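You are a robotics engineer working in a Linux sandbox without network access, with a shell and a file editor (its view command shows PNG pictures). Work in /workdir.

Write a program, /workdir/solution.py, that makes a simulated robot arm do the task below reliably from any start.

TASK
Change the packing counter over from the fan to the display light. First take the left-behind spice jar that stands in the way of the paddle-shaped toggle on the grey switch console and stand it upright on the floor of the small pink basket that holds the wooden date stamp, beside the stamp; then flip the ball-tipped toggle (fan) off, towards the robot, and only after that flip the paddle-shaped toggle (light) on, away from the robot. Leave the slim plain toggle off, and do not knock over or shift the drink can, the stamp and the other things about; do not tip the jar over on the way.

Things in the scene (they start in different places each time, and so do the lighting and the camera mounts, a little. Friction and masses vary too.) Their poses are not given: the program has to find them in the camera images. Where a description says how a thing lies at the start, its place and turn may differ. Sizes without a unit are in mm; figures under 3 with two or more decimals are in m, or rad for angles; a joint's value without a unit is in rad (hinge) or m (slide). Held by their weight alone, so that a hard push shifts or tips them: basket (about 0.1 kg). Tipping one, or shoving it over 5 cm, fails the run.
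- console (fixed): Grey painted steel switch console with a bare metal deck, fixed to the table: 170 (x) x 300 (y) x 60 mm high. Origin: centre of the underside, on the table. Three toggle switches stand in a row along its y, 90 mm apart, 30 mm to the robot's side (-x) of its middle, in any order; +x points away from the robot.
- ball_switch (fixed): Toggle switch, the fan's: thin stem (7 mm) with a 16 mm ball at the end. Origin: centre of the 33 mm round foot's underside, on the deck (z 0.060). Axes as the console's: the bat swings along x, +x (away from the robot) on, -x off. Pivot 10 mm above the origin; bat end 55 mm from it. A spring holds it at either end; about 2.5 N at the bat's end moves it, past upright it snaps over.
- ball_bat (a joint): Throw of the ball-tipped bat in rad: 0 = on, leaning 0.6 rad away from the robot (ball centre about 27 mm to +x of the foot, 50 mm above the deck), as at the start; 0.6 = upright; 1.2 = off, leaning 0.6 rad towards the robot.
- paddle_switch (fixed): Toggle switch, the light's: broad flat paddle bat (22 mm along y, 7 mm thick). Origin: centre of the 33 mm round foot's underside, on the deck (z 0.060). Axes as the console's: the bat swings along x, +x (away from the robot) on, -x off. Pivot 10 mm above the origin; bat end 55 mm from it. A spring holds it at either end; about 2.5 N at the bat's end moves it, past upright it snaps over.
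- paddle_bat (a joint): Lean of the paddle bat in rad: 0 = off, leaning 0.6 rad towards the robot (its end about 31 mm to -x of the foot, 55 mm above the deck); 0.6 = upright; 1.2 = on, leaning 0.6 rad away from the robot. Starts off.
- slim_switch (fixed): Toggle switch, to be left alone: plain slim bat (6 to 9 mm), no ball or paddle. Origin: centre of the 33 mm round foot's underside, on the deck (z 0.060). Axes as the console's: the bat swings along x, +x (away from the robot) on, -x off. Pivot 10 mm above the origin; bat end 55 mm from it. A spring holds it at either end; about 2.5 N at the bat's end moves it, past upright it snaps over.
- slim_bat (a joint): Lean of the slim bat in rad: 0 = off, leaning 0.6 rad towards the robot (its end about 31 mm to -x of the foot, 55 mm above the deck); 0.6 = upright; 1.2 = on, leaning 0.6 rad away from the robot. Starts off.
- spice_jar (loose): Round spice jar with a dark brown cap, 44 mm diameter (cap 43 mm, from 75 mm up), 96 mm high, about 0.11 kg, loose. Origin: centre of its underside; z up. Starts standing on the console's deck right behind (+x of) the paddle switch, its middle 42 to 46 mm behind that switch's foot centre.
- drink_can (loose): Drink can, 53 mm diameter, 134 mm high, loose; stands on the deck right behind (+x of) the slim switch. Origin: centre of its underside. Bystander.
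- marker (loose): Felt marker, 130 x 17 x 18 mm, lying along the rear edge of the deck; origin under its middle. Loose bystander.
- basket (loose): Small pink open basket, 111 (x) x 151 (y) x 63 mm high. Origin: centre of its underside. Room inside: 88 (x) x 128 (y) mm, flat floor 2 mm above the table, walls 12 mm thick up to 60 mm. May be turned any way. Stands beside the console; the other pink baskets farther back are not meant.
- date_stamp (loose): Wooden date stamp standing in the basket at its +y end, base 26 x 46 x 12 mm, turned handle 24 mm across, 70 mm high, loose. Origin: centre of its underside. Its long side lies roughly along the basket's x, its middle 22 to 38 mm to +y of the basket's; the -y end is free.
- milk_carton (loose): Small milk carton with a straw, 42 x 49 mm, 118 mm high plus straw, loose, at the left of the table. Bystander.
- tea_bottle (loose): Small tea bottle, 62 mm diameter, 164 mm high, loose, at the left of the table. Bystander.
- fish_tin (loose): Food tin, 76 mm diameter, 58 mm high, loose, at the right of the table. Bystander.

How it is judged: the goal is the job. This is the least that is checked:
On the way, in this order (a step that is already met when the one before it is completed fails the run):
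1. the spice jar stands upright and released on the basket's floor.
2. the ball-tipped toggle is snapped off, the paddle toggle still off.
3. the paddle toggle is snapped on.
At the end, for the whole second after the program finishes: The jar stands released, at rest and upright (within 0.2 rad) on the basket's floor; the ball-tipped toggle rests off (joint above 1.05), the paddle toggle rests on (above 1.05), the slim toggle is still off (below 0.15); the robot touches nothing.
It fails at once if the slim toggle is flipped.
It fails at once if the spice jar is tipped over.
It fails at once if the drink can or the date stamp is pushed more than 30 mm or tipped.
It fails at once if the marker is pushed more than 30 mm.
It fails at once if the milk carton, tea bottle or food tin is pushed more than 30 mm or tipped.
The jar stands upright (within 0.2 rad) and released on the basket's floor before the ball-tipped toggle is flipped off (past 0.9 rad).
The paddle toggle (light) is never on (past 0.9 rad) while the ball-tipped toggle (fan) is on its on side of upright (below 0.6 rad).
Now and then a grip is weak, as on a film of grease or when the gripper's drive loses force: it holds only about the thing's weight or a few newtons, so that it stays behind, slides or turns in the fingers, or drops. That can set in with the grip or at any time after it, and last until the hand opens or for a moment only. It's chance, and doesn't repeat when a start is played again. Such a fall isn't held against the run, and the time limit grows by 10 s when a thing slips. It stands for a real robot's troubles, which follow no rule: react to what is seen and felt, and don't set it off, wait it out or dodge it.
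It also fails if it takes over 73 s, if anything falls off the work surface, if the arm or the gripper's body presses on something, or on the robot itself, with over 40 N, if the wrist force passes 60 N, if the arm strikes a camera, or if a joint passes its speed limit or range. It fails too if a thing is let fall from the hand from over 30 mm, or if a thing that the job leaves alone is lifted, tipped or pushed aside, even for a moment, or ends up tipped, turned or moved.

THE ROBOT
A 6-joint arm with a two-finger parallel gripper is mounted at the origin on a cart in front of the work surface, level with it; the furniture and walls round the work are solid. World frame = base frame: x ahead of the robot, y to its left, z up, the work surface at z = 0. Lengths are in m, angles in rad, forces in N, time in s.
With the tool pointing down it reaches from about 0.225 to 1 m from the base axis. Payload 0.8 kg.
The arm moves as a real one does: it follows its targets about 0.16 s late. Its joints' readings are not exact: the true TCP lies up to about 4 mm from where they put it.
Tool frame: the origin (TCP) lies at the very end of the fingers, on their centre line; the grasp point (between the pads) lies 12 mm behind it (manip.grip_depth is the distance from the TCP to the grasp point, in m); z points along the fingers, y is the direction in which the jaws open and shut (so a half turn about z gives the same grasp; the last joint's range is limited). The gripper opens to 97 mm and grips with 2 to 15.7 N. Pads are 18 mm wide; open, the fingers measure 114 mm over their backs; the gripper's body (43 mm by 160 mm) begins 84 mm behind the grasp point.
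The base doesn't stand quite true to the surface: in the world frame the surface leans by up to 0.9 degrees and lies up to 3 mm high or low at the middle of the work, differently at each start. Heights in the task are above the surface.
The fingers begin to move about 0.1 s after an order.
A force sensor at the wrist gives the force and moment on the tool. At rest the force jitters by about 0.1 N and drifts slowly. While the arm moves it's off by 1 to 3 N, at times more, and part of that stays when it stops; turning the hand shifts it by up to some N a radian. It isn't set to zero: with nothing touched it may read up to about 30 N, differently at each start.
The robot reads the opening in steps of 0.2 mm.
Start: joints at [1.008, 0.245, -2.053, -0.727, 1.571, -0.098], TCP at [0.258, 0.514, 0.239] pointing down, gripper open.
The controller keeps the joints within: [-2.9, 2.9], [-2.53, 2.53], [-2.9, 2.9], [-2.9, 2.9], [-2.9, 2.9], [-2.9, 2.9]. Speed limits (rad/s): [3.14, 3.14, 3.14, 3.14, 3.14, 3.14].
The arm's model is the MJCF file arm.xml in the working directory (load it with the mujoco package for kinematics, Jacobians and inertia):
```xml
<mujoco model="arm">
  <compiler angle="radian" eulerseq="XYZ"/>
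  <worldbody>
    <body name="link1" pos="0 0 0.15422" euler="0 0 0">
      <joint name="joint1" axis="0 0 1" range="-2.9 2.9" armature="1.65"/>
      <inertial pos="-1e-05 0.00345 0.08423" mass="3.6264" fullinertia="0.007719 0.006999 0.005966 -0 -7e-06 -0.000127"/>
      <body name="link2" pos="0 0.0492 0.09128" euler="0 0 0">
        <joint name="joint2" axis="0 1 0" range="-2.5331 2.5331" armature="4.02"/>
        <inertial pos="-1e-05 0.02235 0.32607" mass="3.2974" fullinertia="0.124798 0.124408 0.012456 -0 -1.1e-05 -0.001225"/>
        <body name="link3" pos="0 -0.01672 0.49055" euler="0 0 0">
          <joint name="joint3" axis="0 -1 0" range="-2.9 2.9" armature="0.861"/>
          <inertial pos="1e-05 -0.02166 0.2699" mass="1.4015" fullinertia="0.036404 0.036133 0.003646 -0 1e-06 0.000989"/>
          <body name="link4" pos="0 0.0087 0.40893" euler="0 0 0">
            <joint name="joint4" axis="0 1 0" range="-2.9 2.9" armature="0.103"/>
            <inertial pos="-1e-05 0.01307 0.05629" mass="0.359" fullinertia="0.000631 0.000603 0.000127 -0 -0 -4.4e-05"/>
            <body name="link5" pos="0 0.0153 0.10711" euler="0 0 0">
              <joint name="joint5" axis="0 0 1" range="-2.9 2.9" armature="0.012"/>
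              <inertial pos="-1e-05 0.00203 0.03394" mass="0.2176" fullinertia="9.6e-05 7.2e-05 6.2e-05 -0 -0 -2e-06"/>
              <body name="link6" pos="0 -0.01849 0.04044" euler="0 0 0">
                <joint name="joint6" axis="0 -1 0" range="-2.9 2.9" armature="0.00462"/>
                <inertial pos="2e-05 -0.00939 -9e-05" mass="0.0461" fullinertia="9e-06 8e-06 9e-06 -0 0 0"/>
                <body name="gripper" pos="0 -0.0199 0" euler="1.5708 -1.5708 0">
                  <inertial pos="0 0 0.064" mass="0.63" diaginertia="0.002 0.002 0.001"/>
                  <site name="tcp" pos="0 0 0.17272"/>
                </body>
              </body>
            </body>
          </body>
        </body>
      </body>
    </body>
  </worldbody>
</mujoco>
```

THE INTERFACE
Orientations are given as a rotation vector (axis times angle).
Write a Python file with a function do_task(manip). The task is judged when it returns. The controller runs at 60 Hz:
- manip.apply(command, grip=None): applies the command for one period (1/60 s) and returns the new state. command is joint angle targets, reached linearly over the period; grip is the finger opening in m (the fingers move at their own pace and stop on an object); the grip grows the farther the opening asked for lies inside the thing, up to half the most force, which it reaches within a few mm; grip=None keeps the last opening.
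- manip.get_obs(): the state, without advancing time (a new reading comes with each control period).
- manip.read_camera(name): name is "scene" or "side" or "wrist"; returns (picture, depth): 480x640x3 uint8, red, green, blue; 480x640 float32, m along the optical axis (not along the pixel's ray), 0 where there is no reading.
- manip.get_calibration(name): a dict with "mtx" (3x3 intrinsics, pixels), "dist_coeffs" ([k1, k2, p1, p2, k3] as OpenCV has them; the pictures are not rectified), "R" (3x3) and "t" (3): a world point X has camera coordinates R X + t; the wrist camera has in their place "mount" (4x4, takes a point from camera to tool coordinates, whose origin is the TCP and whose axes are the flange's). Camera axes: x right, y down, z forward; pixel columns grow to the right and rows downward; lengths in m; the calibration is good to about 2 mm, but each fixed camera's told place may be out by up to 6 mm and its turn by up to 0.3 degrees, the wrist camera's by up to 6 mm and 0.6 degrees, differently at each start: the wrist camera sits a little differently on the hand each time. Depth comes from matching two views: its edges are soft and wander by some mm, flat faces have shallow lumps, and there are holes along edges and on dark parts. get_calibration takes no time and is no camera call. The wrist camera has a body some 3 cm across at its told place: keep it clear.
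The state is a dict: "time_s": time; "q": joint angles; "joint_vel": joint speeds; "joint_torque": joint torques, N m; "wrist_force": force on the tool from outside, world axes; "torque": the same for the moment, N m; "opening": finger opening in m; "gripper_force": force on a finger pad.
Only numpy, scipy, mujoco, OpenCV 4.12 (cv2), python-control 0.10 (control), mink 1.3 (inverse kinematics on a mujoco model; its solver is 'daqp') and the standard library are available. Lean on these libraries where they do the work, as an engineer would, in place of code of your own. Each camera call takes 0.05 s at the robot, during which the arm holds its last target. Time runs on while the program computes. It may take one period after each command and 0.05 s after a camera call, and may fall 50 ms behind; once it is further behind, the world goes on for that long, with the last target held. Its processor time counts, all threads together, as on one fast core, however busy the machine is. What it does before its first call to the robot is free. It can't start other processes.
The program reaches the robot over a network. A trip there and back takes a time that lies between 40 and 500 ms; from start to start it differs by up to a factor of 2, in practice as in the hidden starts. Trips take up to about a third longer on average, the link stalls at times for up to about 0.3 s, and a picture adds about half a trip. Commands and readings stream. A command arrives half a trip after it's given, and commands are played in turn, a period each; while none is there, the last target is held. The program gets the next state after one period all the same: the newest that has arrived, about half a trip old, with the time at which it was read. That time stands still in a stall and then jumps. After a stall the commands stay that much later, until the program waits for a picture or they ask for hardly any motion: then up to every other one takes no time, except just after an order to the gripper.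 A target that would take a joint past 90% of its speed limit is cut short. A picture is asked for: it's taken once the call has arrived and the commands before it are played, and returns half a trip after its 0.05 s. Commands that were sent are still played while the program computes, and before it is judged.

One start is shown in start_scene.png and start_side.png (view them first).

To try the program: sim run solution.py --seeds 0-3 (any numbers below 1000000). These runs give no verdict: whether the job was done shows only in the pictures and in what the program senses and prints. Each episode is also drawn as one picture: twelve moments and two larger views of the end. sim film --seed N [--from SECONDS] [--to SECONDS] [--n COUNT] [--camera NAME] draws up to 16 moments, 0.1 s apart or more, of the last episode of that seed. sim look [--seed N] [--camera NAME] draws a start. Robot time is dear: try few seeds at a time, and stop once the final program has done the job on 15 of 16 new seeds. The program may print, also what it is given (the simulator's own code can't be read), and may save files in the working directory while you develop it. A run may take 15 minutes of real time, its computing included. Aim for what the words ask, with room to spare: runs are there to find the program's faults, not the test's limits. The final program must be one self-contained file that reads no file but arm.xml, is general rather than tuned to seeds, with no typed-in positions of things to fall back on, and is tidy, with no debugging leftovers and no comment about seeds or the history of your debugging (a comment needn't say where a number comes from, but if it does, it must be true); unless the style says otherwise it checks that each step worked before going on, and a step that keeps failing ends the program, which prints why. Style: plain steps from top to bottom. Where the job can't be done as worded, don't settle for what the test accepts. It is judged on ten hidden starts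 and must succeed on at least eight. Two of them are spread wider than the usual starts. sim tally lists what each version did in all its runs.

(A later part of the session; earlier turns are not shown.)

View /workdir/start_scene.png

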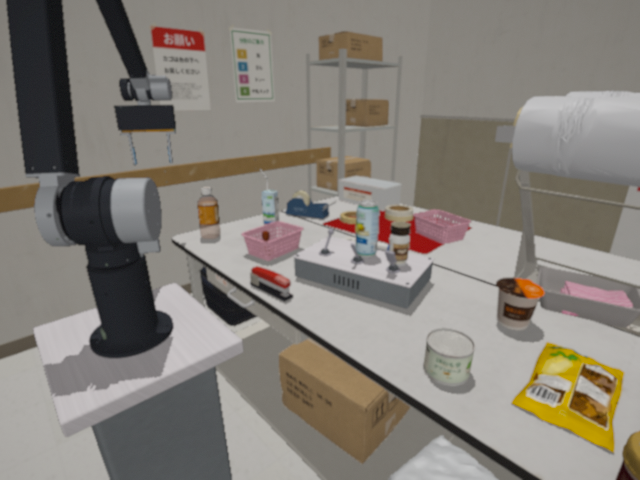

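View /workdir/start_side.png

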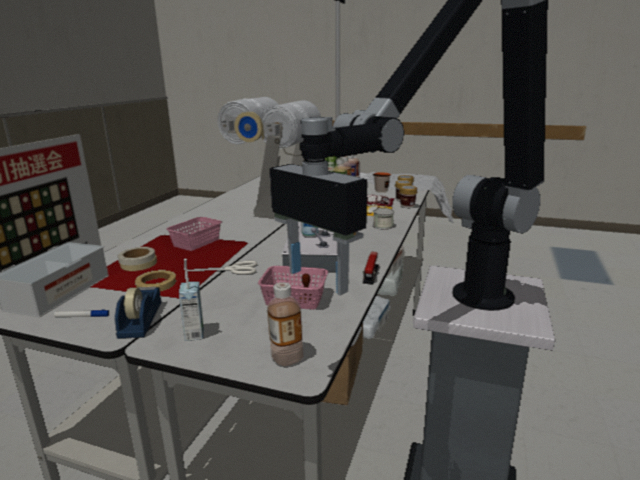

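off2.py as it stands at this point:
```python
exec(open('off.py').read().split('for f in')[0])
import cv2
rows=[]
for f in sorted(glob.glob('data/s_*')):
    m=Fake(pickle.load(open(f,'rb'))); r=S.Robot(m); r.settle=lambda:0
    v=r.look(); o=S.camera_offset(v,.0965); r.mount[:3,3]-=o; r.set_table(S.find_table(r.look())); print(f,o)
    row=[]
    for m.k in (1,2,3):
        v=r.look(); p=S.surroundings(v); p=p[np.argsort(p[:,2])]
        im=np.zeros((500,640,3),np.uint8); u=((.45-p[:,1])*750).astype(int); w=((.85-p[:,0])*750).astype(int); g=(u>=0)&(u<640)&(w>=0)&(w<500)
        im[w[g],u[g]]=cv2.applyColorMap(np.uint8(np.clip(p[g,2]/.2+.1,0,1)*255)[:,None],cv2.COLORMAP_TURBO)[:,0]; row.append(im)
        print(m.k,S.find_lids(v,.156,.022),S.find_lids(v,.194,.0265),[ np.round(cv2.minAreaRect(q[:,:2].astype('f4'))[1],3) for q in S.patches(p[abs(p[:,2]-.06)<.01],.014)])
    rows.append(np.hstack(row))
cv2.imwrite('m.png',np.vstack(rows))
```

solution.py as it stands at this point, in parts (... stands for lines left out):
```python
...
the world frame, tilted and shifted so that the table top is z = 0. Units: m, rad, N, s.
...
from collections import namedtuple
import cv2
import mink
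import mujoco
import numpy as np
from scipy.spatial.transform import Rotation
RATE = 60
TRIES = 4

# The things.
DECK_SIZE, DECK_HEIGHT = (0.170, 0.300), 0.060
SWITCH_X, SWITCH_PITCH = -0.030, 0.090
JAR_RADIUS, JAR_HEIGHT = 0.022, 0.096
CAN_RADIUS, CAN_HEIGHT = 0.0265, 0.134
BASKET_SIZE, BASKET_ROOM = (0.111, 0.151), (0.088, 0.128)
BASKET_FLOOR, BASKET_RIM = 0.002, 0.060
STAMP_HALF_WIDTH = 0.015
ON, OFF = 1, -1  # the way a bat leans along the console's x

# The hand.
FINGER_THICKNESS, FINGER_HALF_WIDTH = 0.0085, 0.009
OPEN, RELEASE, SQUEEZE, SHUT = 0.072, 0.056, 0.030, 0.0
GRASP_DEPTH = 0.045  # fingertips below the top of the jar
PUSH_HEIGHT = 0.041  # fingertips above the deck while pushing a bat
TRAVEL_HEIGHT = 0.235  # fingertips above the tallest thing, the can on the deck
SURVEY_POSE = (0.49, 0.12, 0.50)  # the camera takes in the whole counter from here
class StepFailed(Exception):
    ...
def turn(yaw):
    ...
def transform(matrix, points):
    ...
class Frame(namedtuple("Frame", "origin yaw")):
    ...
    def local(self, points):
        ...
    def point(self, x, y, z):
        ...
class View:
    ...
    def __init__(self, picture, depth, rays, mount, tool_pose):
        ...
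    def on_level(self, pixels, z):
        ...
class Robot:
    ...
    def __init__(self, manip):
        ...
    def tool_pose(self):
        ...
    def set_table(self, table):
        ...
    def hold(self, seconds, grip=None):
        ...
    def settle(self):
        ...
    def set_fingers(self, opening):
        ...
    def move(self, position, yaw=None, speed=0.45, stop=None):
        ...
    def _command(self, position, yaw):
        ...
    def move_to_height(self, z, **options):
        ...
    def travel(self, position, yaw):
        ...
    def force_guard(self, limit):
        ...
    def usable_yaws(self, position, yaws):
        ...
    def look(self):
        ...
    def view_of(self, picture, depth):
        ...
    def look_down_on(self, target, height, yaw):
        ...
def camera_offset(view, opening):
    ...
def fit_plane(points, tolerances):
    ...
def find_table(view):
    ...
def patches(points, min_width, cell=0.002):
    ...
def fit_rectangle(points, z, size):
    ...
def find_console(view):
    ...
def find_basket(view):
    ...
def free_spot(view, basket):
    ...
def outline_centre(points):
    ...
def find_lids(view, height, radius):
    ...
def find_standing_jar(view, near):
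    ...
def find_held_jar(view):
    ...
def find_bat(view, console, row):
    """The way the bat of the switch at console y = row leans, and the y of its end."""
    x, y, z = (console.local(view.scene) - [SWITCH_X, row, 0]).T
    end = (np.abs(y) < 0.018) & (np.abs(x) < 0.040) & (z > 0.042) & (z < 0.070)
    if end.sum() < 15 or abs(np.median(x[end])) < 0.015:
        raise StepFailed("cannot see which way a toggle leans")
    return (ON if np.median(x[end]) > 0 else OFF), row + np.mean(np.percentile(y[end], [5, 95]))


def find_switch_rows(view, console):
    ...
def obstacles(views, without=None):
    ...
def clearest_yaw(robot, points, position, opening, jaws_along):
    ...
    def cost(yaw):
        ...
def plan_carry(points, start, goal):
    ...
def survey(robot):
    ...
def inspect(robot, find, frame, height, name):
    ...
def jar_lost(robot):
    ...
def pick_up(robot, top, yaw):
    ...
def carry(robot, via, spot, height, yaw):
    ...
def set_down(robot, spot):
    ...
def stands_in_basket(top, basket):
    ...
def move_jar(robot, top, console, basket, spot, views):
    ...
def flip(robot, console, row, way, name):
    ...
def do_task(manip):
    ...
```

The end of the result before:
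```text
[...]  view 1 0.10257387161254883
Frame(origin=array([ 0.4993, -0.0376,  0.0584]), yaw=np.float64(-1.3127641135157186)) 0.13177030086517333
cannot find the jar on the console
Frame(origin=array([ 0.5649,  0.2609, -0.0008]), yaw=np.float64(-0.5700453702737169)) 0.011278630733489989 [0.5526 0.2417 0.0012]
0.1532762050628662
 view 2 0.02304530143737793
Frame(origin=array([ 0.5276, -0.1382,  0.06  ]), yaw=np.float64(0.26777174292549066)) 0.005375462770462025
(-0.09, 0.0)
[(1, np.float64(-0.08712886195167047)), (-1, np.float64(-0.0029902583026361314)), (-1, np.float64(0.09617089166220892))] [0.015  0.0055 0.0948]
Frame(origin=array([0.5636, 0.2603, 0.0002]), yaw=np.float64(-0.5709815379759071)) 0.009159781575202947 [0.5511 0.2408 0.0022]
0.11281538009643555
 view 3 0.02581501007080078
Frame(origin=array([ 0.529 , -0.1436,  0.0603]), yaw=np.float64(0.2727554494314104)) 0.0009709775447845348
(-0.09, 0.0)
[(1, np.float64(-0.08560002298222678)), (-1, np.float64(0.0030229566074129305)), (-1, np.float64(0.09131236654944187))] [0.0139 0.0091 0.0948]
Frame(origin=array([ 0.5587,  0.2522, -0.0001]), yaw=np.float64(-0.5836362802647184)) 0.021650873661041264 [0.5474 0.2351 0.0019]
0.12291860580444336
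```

```bash
cd /workdir; cat > off2.py <<'E'
exec(open('off.py').read().split('for f in')[0])
import cv2
o_=S.fit_rectangle
def fr(p,z,size):
    print('  sides',np.round(sorted(cv2.minAreaRect(p[:,:2].astype('f4'))[1]),4)); return o_(p,z,size)
S.fit_rectangle=fr
ims=[]
for f,kb,kc in zip(sorted(glob.glob('data/s_*')),(2,3,1),(3,2,3)):
    m=Fake(pickle.load(open(f,'rb'))); r=S.Robot(m); r.settle=lambda:0
    v=r.look(); o=S.camera_offset(v,.0965); r.mount[:3,3]-=o; r.set_table(S.find_table(r.look())); print(f,o)
    m.k=kb; v=r.look(); b,e=S.find_basket(v)
    l=b.local(v.scene); l=l[(abs(l[:,0])<.08)&(abs(l[:,1])<.1)]
    im=np.full((400,1500,3),255,np.uint8)
    for j,(a,sel) in enumerate([(0,abs(l[:,1])<.045),(1,abs(l[:,0])<.025)]):
        for g in range(-70,71,10): cv2.line(im,(250+500*j+g*3,0),(250+500*j+g*3,400),(220,220,220)); cv2.line(im,(0,350-abs(g)*3),(1000,350-abs(g)*3),(220,220,220))
        im[(350-l[sel,2]*3000).astype(int).clip(0,399),(250+500*j+l[sel,a]*3000).astype(int).clip(0,999)]=0
    m.k=kc; v=r.look(); c,e=S.find_console(v); l=c.local(v.scene)
    for row in (-.09,0,.09):
        e=l[(abs(l[:,1]-row)<.018)&(abs(l[:,0]+.03)<.04)&(l[:,2]>.042)&(l[:,2]<.07)]; print(row,np.percentile(e,[5,50,95],axis=0).T.round(4).tolist())
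    l=l[(abs(l[:,0])<.1)&(abs(l[:,1])<.16)]; l=l[np.argsort(l[:,2])]
    im[(200-l[:,0]*1500).astype(int),(1250-l[:,1]*1500).astype(int)]=cv2.applyColorMap(np.uint8(np.clip(l[:,2]/.1+.2,0,1)*255)[:,None],cv2.COLORMAP_TURBO)[:,0]
    ims.append(im)
cv2.imwrite('m.png',np.vstack(ims))
E
python off2.py
```

View /workdir/m.png

```text
data/s_1799215517920.pkl [0.001  0.0002 0.    ]
  sides [0.1221 0.1604]
  sides [0.1681 0.3009]
-0.09 [[-0.0074, -0.0026, 0.002], [-0.0904, -0.0856, -0.0822], [0.0456, 0.0541, 0.0571]]
0 [[-0.0595, -0.0544, -0.0052], [0.0002, 0.0045, 0.017], [0.0425, 0.0481, 0.0566]]
0.09 [[-0.0601, -0.0537, 0.004], [0.0843, 0.0922, 0.1073], [0.0428, 0.0502, 0.0606]]
data/s_1799215517964.pkl [-0.0036  0.0007  0.    ]
  sides [0.121  0.1636]
  sides [0.1698 0.2985]
-0.09 [[-0.0609, -0.0541, -0.0491], [-0.0973, -0.0893, -0.0824], [0.0429, 0.0503, 0.0551]]
0 [[-0.0104, -0.0024, 0.0025], [-0.0028, 0.001, 0.0046], [0.0441, 0.0547, 0.0572]]
0.09 [[-0.0618, -0.055, -0.0502], [0.0871, 0.0891, 0.092], [0.0428, 0.0481, 0.0536]]
data/s_1799215518004.pkl [-0.0014 -0.0037  0.    ]
  sides [0.1223 0.1604]
  sides [0.1692 0.299 ]
-0.09 [[-0.0082, -0.0036, 0.0015], [-0.0894, -0.0846, -0.0818], [0.0488, 0.0541, 0.057]]
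0 [[-0.061, -0.0541, -0.0481], [-0.0048, 0.0031, 0.0108], [0.0427, 0.0502, 0.0555]]
0.09 [[-0.0601, -0.0556, -0.0497], [0.0884, 0.0914, 0.0942], [0.044, 0.0514, 0.0549]]
```

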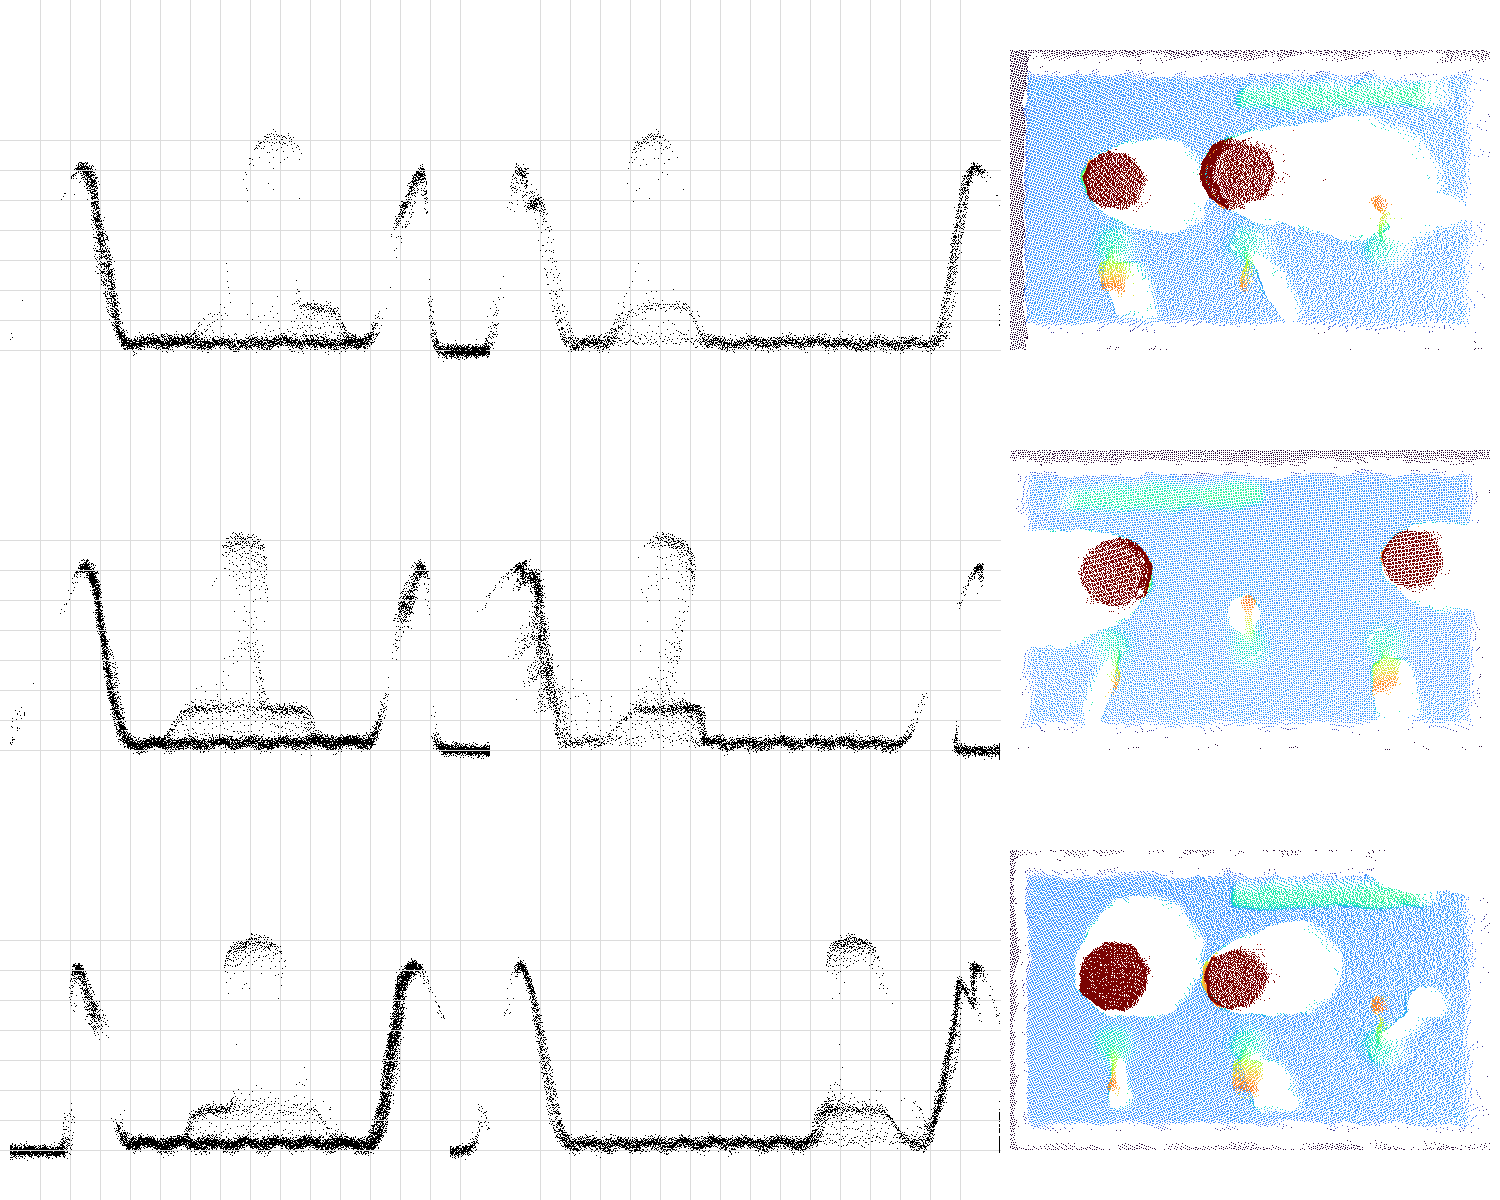

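```bash
cd /workdir; cat > edlib.py <<'E'
s=open('solution.py').read()
def rep(a,b):
    global s
    assert s.count(a)==1,(s.count(a),a); s=s.replace(a,b)
def between(a,b,new):
    global s
    i=s.index(a); j=s.index(b,i); s=s[:i]+new+s[j:]
def save(): open('solution.py','w').write(s)
E
cat > ed.py <<'E'
from edlib import *
rep('BASKET_SIZE, BASKET_ROOM = (0.111, 0.151), (0.088, 0.128)','BASKET_SIZE, BASKET_ROOM = (0.121, 0.160), (0.088, 0.128)  # over the flared lip, and inside')
rep('''    return (ON if np.median(x[end]) > 0 else OFF), row + np.mean(np.percentile(y[end], [5, 95]))
''','''    lean = ON if np.median(x[end]) > 0 else OFF
    return lean, row + np.mean(np.percentile(y[end & (x * lean > 0)], [5, 95]))
''')
save()
E
python ed.py; cat solution.py devtail.py > dev.py; sim run dev.py --seeds 1-2
```

```text
seed 1: ran (39.49 s, 1.34 s of it while the program computed)
  peaks (forces smoothed over 0.04 s; joint_speed as a share of its limit): {'wrist_N': 32.08, 'joint_speed': 0.57}
  printed:
    camera mount corrected by [1.4 4. ] mm
    basket Frame(origin=array([ 0.56401777,  0.26077241, -0.0023546 ]), yaw=np.float64(-0.5709911253558317)) 0.0010194859504699672
    console Frame(origin=array([ 0.5288831 , -0.14424576,  0.06020228]), yaw=np.float64(0.27300843309021117)) 0.0018088400363922008
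    carry [ 0.54106668 -0.13268318  0.15428595] [ 0.62155686 -0.11027304] 0.10213451 [ 5.52047047e-01  2.42137092e-01 -3.54603934e-04] 1.8438047598851077 0.9998052014390648
    jar in hand: [-0.  -0.4 44.1] mm, tilt 0.015
    touched down -1.6 mm from the expected height
    the jar stands in the basket, [1.6 1.8] mm from the spot
    the fan toggle is off
    stopped: cannot see which way a toggle leans
    data/r_1799216118985.pkl [2.6, 4.7, 7.2, 9.5, 13.1, 16.7, 21.5, 24.0, 28.2, 29.5, 33.7, 38.0]
seed 2: ran (37.69 s, 1.37 s of it while the program computed)
  peaks (forces smoothed over 0.04 s; joint_speed as a share of its limit): {'wrist_N': 18.14, 'joint_speed': 0.7}
  printed:
    camera mount corrected by [ 3.5 -0.9] mm
    basket Frame(origin=array([ 0.49619716, -0.21616782, -0.00052621]), yaw=np.float64(0.34169375444833583)) 0.0012256169319152799
    console Frame(origin=array([0.47853118, 0.15310764, 0.06059729]), yaw=np.float64(0.0713795165972817)) 0.001129431724548352
    carry [0.51395105 0.04617116 0.15554349] [ 0.5007523  -0.07284627] 0.093002655 [ 0.48755355 -0.19186369  0.00147379] 1.6421758433921783 1.9124900812432324
    jar in hand: [ 0.1  0.2 44.9] mm, tilt 0.009
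    touched down -0.2 mm from the expected height
    the jar stands in the basket, [ 2.1 -0.8] mm from the spot
    the fan toggle is off
    stopped: cannot see which way a toggle leans
    data/r_1799216113220.pkl [2.6, 5.1, 7.3, 9.7, 13.3, 15.8, 20.6, 22.6, 26.7, 28.1, 32.0, 36.3]
seed 1 drawn, picture: /workdir/pics/film_6_1.png
seed 2 drawn, picture: /workdir/pics/film_6_2.png
2 run
```

View /workdir/pics/film_6_1.png

```bash
cd /workdir; cat > pl.py <<'E'
import sys,pickle,numpy as np,cv2,mujoco
m=mujoco.MjModel.from_xml_path('arm.xml'); d=mujoco.MjData(m)
def fk(q): d.qpos[:]=q; mujoco.mj_kinematics(m,d); return d.site_xpos[0].copy()
D=pickle.load(open(sys.argv[1],'rb')); L=D['log']
t=np.array([o['time_s'] for q,g,o in L]); F=np.array([o['wrist_force'] for q,g,o in L]); F-=F[0]
P=np.array([fk(o['q']) for q,g,o in L]); C=np.array([fk(q) for q,g,o in L])
t0,t1=(float(sys.argv[2]),float(sys.argv[3])) if len(sys.argv)>2 else (0,t[-1])
rows=[('F',F,-20,20),('z',np.c_[P[:,2],C[:,2]],0,.3),('open',np.array([[o['opening']] for q,g,o in L]),0,.1),('gf',np.array([[o['gripper_force']] for q,g,o in L]),0,16)]
ims=[]
for n,Y,lo,hi in rows:
    im=np.full((240,1800,3),255,np.uint8)
    for s in range(int(t0),int(t1)+1): x=int((s-t0)/(t1-t0)*1800); cv2.line(im,(x,0),(x,240),(225,)*3); cv2.putText(im,str(s),(x,235),0,.4,(0,0,0))
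    for k in range(8): cv2.line(im,(0,k*30),(1800,k*30),(225,)*3); cv2.putText(im,'%s %.3g'%(n,hi-(hi-lo)*k/8),(0,k*30+10),0,.4,(0,0,0))
    for y,c in zip(Y.T,[(0,0,255),(0,160,0),(255,0,0)]): cv2.polylines(im,[np.c_[(t-t0)/(t1-t0)*1800,(hi-y)/(hi-lo)*240].astype(np.int32)],False,c)
    ims.append(im)
cv2.imwrite('m.png',np.vstack(ims))
I=[cv2.resize(p[0][...,::-1],(480,360)) for p in D['pics']]
while len(I)%4: I.append(I[0]*0)
cv2.imwrite('m0.png',np.vstack([np.hstack(I[i:i+4]) for i in range(0,len(I),4)]))
E
python pl.py data/r_1799216118985.pkl
```

View /workdir/m.png

View /workdir/m0.png

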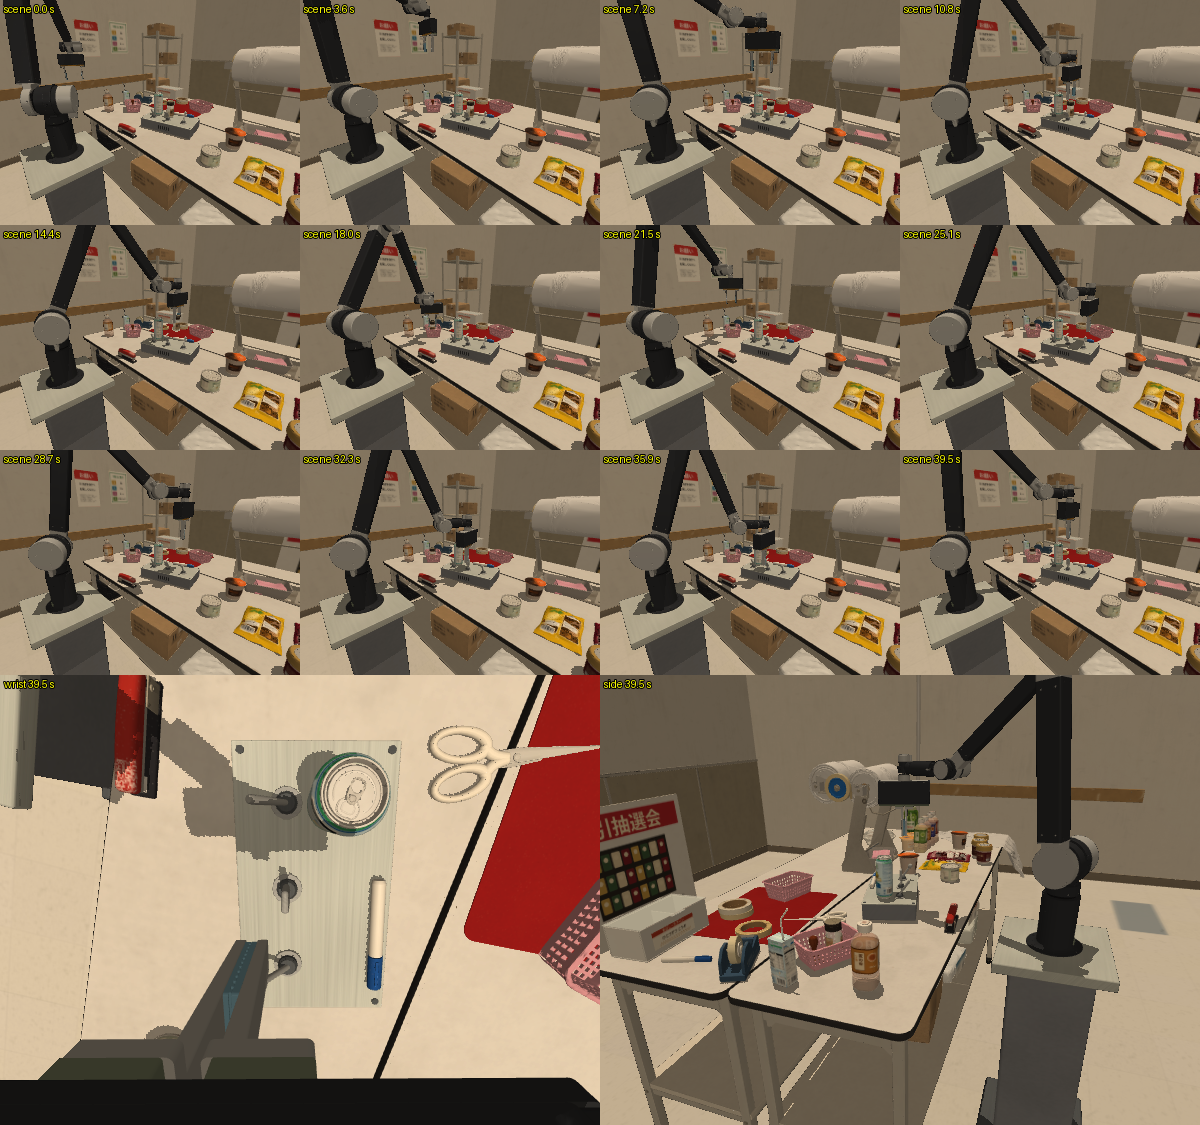

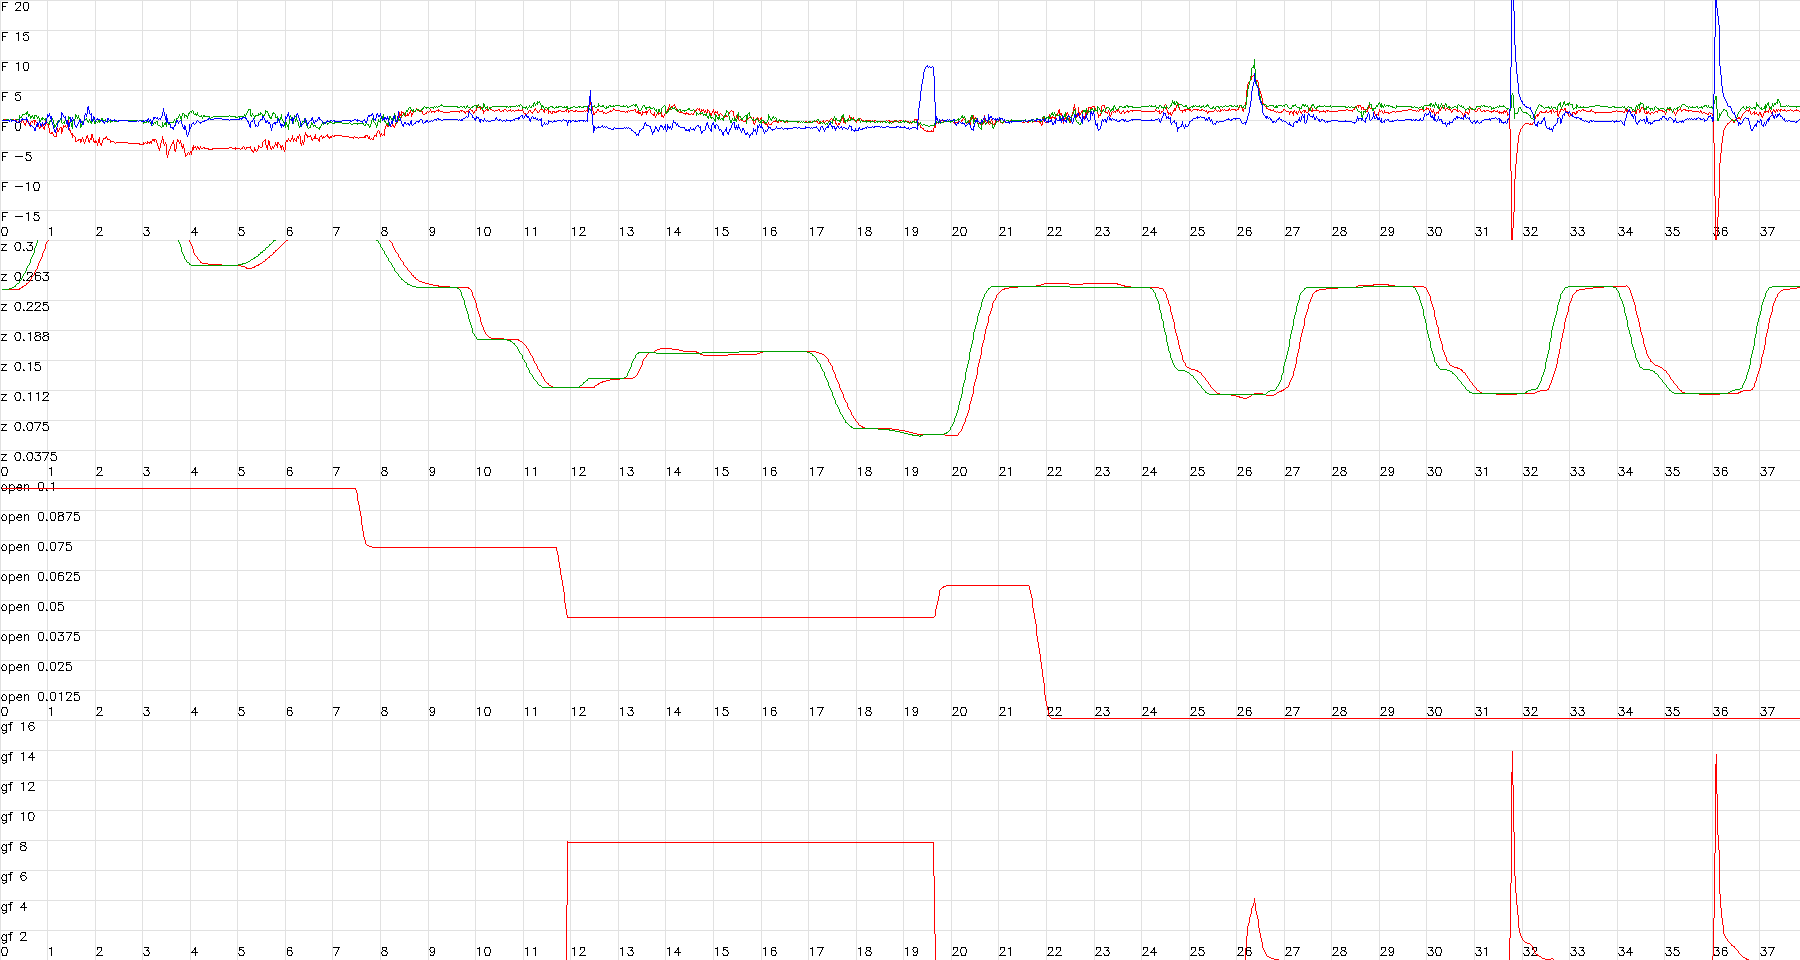

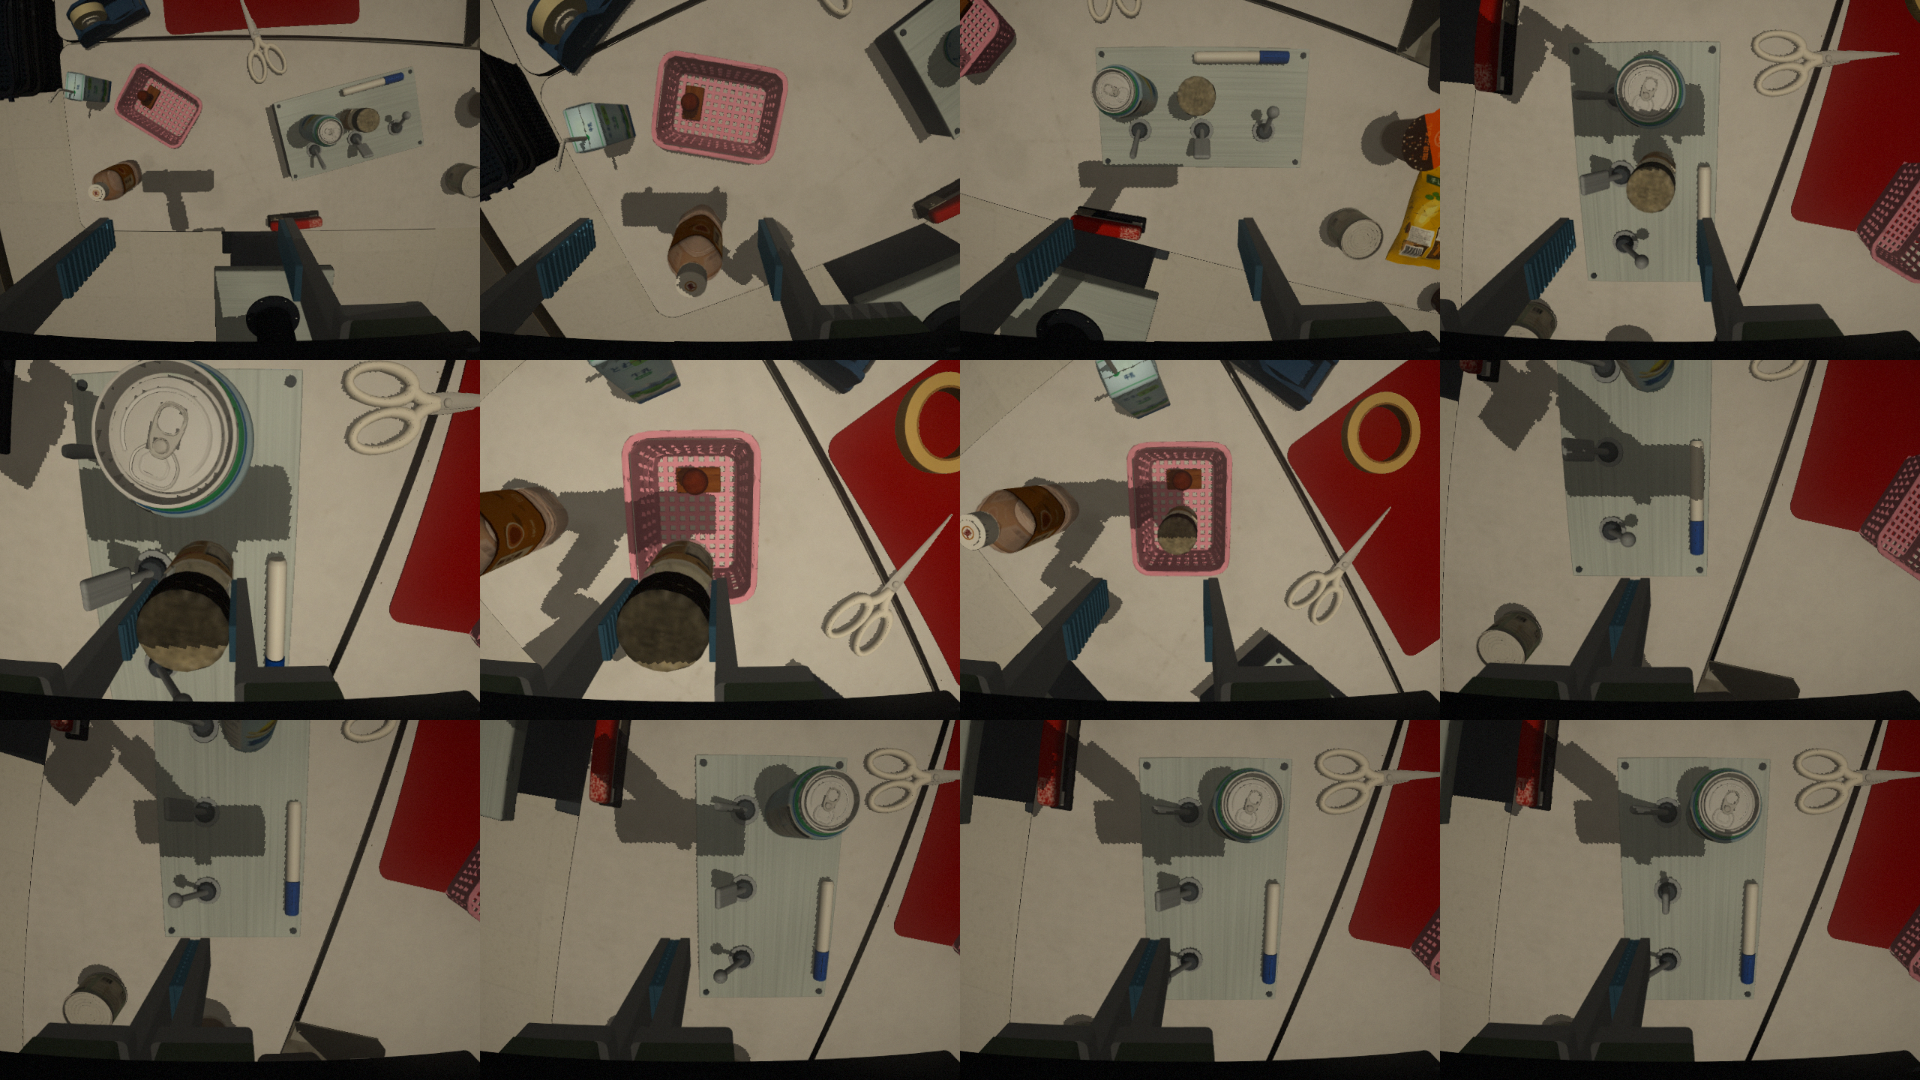

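```bash
cd /workdir; cat > off3.py <<'E'
import pickle,glob,numpy as np,cv2, solution as S
np.set_printoptions(precision=4,suppress=True)
class Fake:
    def __init__(s,cal,im,de,o): s.cal,s.im,s.de,s.o=cal,im,de,o
    def get_calibration(s,n): return s.cal
    def get_obs(s): return s.o
    def read_camera(s,n): return s.im,s.de
def items():
    for f in sorted(glob.glob('data/s_*')):
        D=pickle.load(open(f,'rb'))
        for s in D[1:3]: yield f,Fake(s['cal'],s['im'],s['de'],s['o'])
    for f in sorted(glob.glob('data/r_*')):
        D=pickle.load(open(f,'rb')); yield f,Fake(D['cal'],*D['pics'][0][:3])
if __name__=='__main__':
  for f,m in items():
    r=S.Robot(m); r.settle=lambda:0; v=r.look(); o=S.camera_offset(v,.0965)
    x,y,z=(v.in_tool-[o[0],o[1],0]).T; c=v.picture[v.good].astype(float)
    pad=(abs(x)<.012)&(abs(abs(y)-.049)<.004)&(z<0)&(z>-.08)&(c[:,2]>1.6*c[:,0]+4)
    im=cv2.blur(v.picture.astype('f4'),(3,3)); blue=(im[...,2]>1.5*im[...,0]+4); blue[:270]=0
    n,l,st,_=cv2.connectedComponentsWithStats(blue.astype('u1')); ks=1+np.argsort(-st[1:,4])[:2]; tips=[]
    for k in ks:
        R=v.rays[l==k]@r.mount[:3,:3].T; e=r.mount[:3,3]-[o[0],o[1],0]
        P=e+R*((.009-e[0])/R[:,:1]); tips.append(P[:,2].max())
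    print(f,o,np.percentile(z[pad],[1,3,10]),np.array(tips))
E
python off3.py
```

```text
data/s_1799215517920.pkl [0.0011 0.0002 0.    ] [-0.0562 -0.0558 -0.055 ] [-0.0085 -0.0091]
data/s_1799215517920.pkl [0.001  0.0002 0.    ] [-0.0563 -0.0559 -0.0551] [-0.0094 -0.009 ]
data/s_1799215517964.pkl [-0.0036  0.0007  0.    ] [-0.0528 -0.0524 -0.0517] [-0.0037 -0.0064]
data/s_1799215517964.pkl [-0.0036  0.0007  0.    ] [-0.0529 -0.0526 -0.0518] [-0.0037 -0.0065]
data/s_1799215518004.pkl [-0.0014 -0.0037  0.    ] [-0.0552 -0.0547 -0.0541] [-0.0079 -0.0685]
data/s_1799215518004.pkl [-0.0014 -0.0037  0.    ] [-0.0551 -0.0547 -0.054 ] [-0.008  -0.0575]
data/r_1799216113220.pkl [-0.0035  0.0009  0.    ] [-0.0528 -0.0524 -0.0517] [-0.0039 -0.0057]
data/r_1799216118985.pkl [-0.0014 -0.004   0.    ] [-0.0551 -0.0547 -0.054 ] [-0.0079 -0.0615]
```

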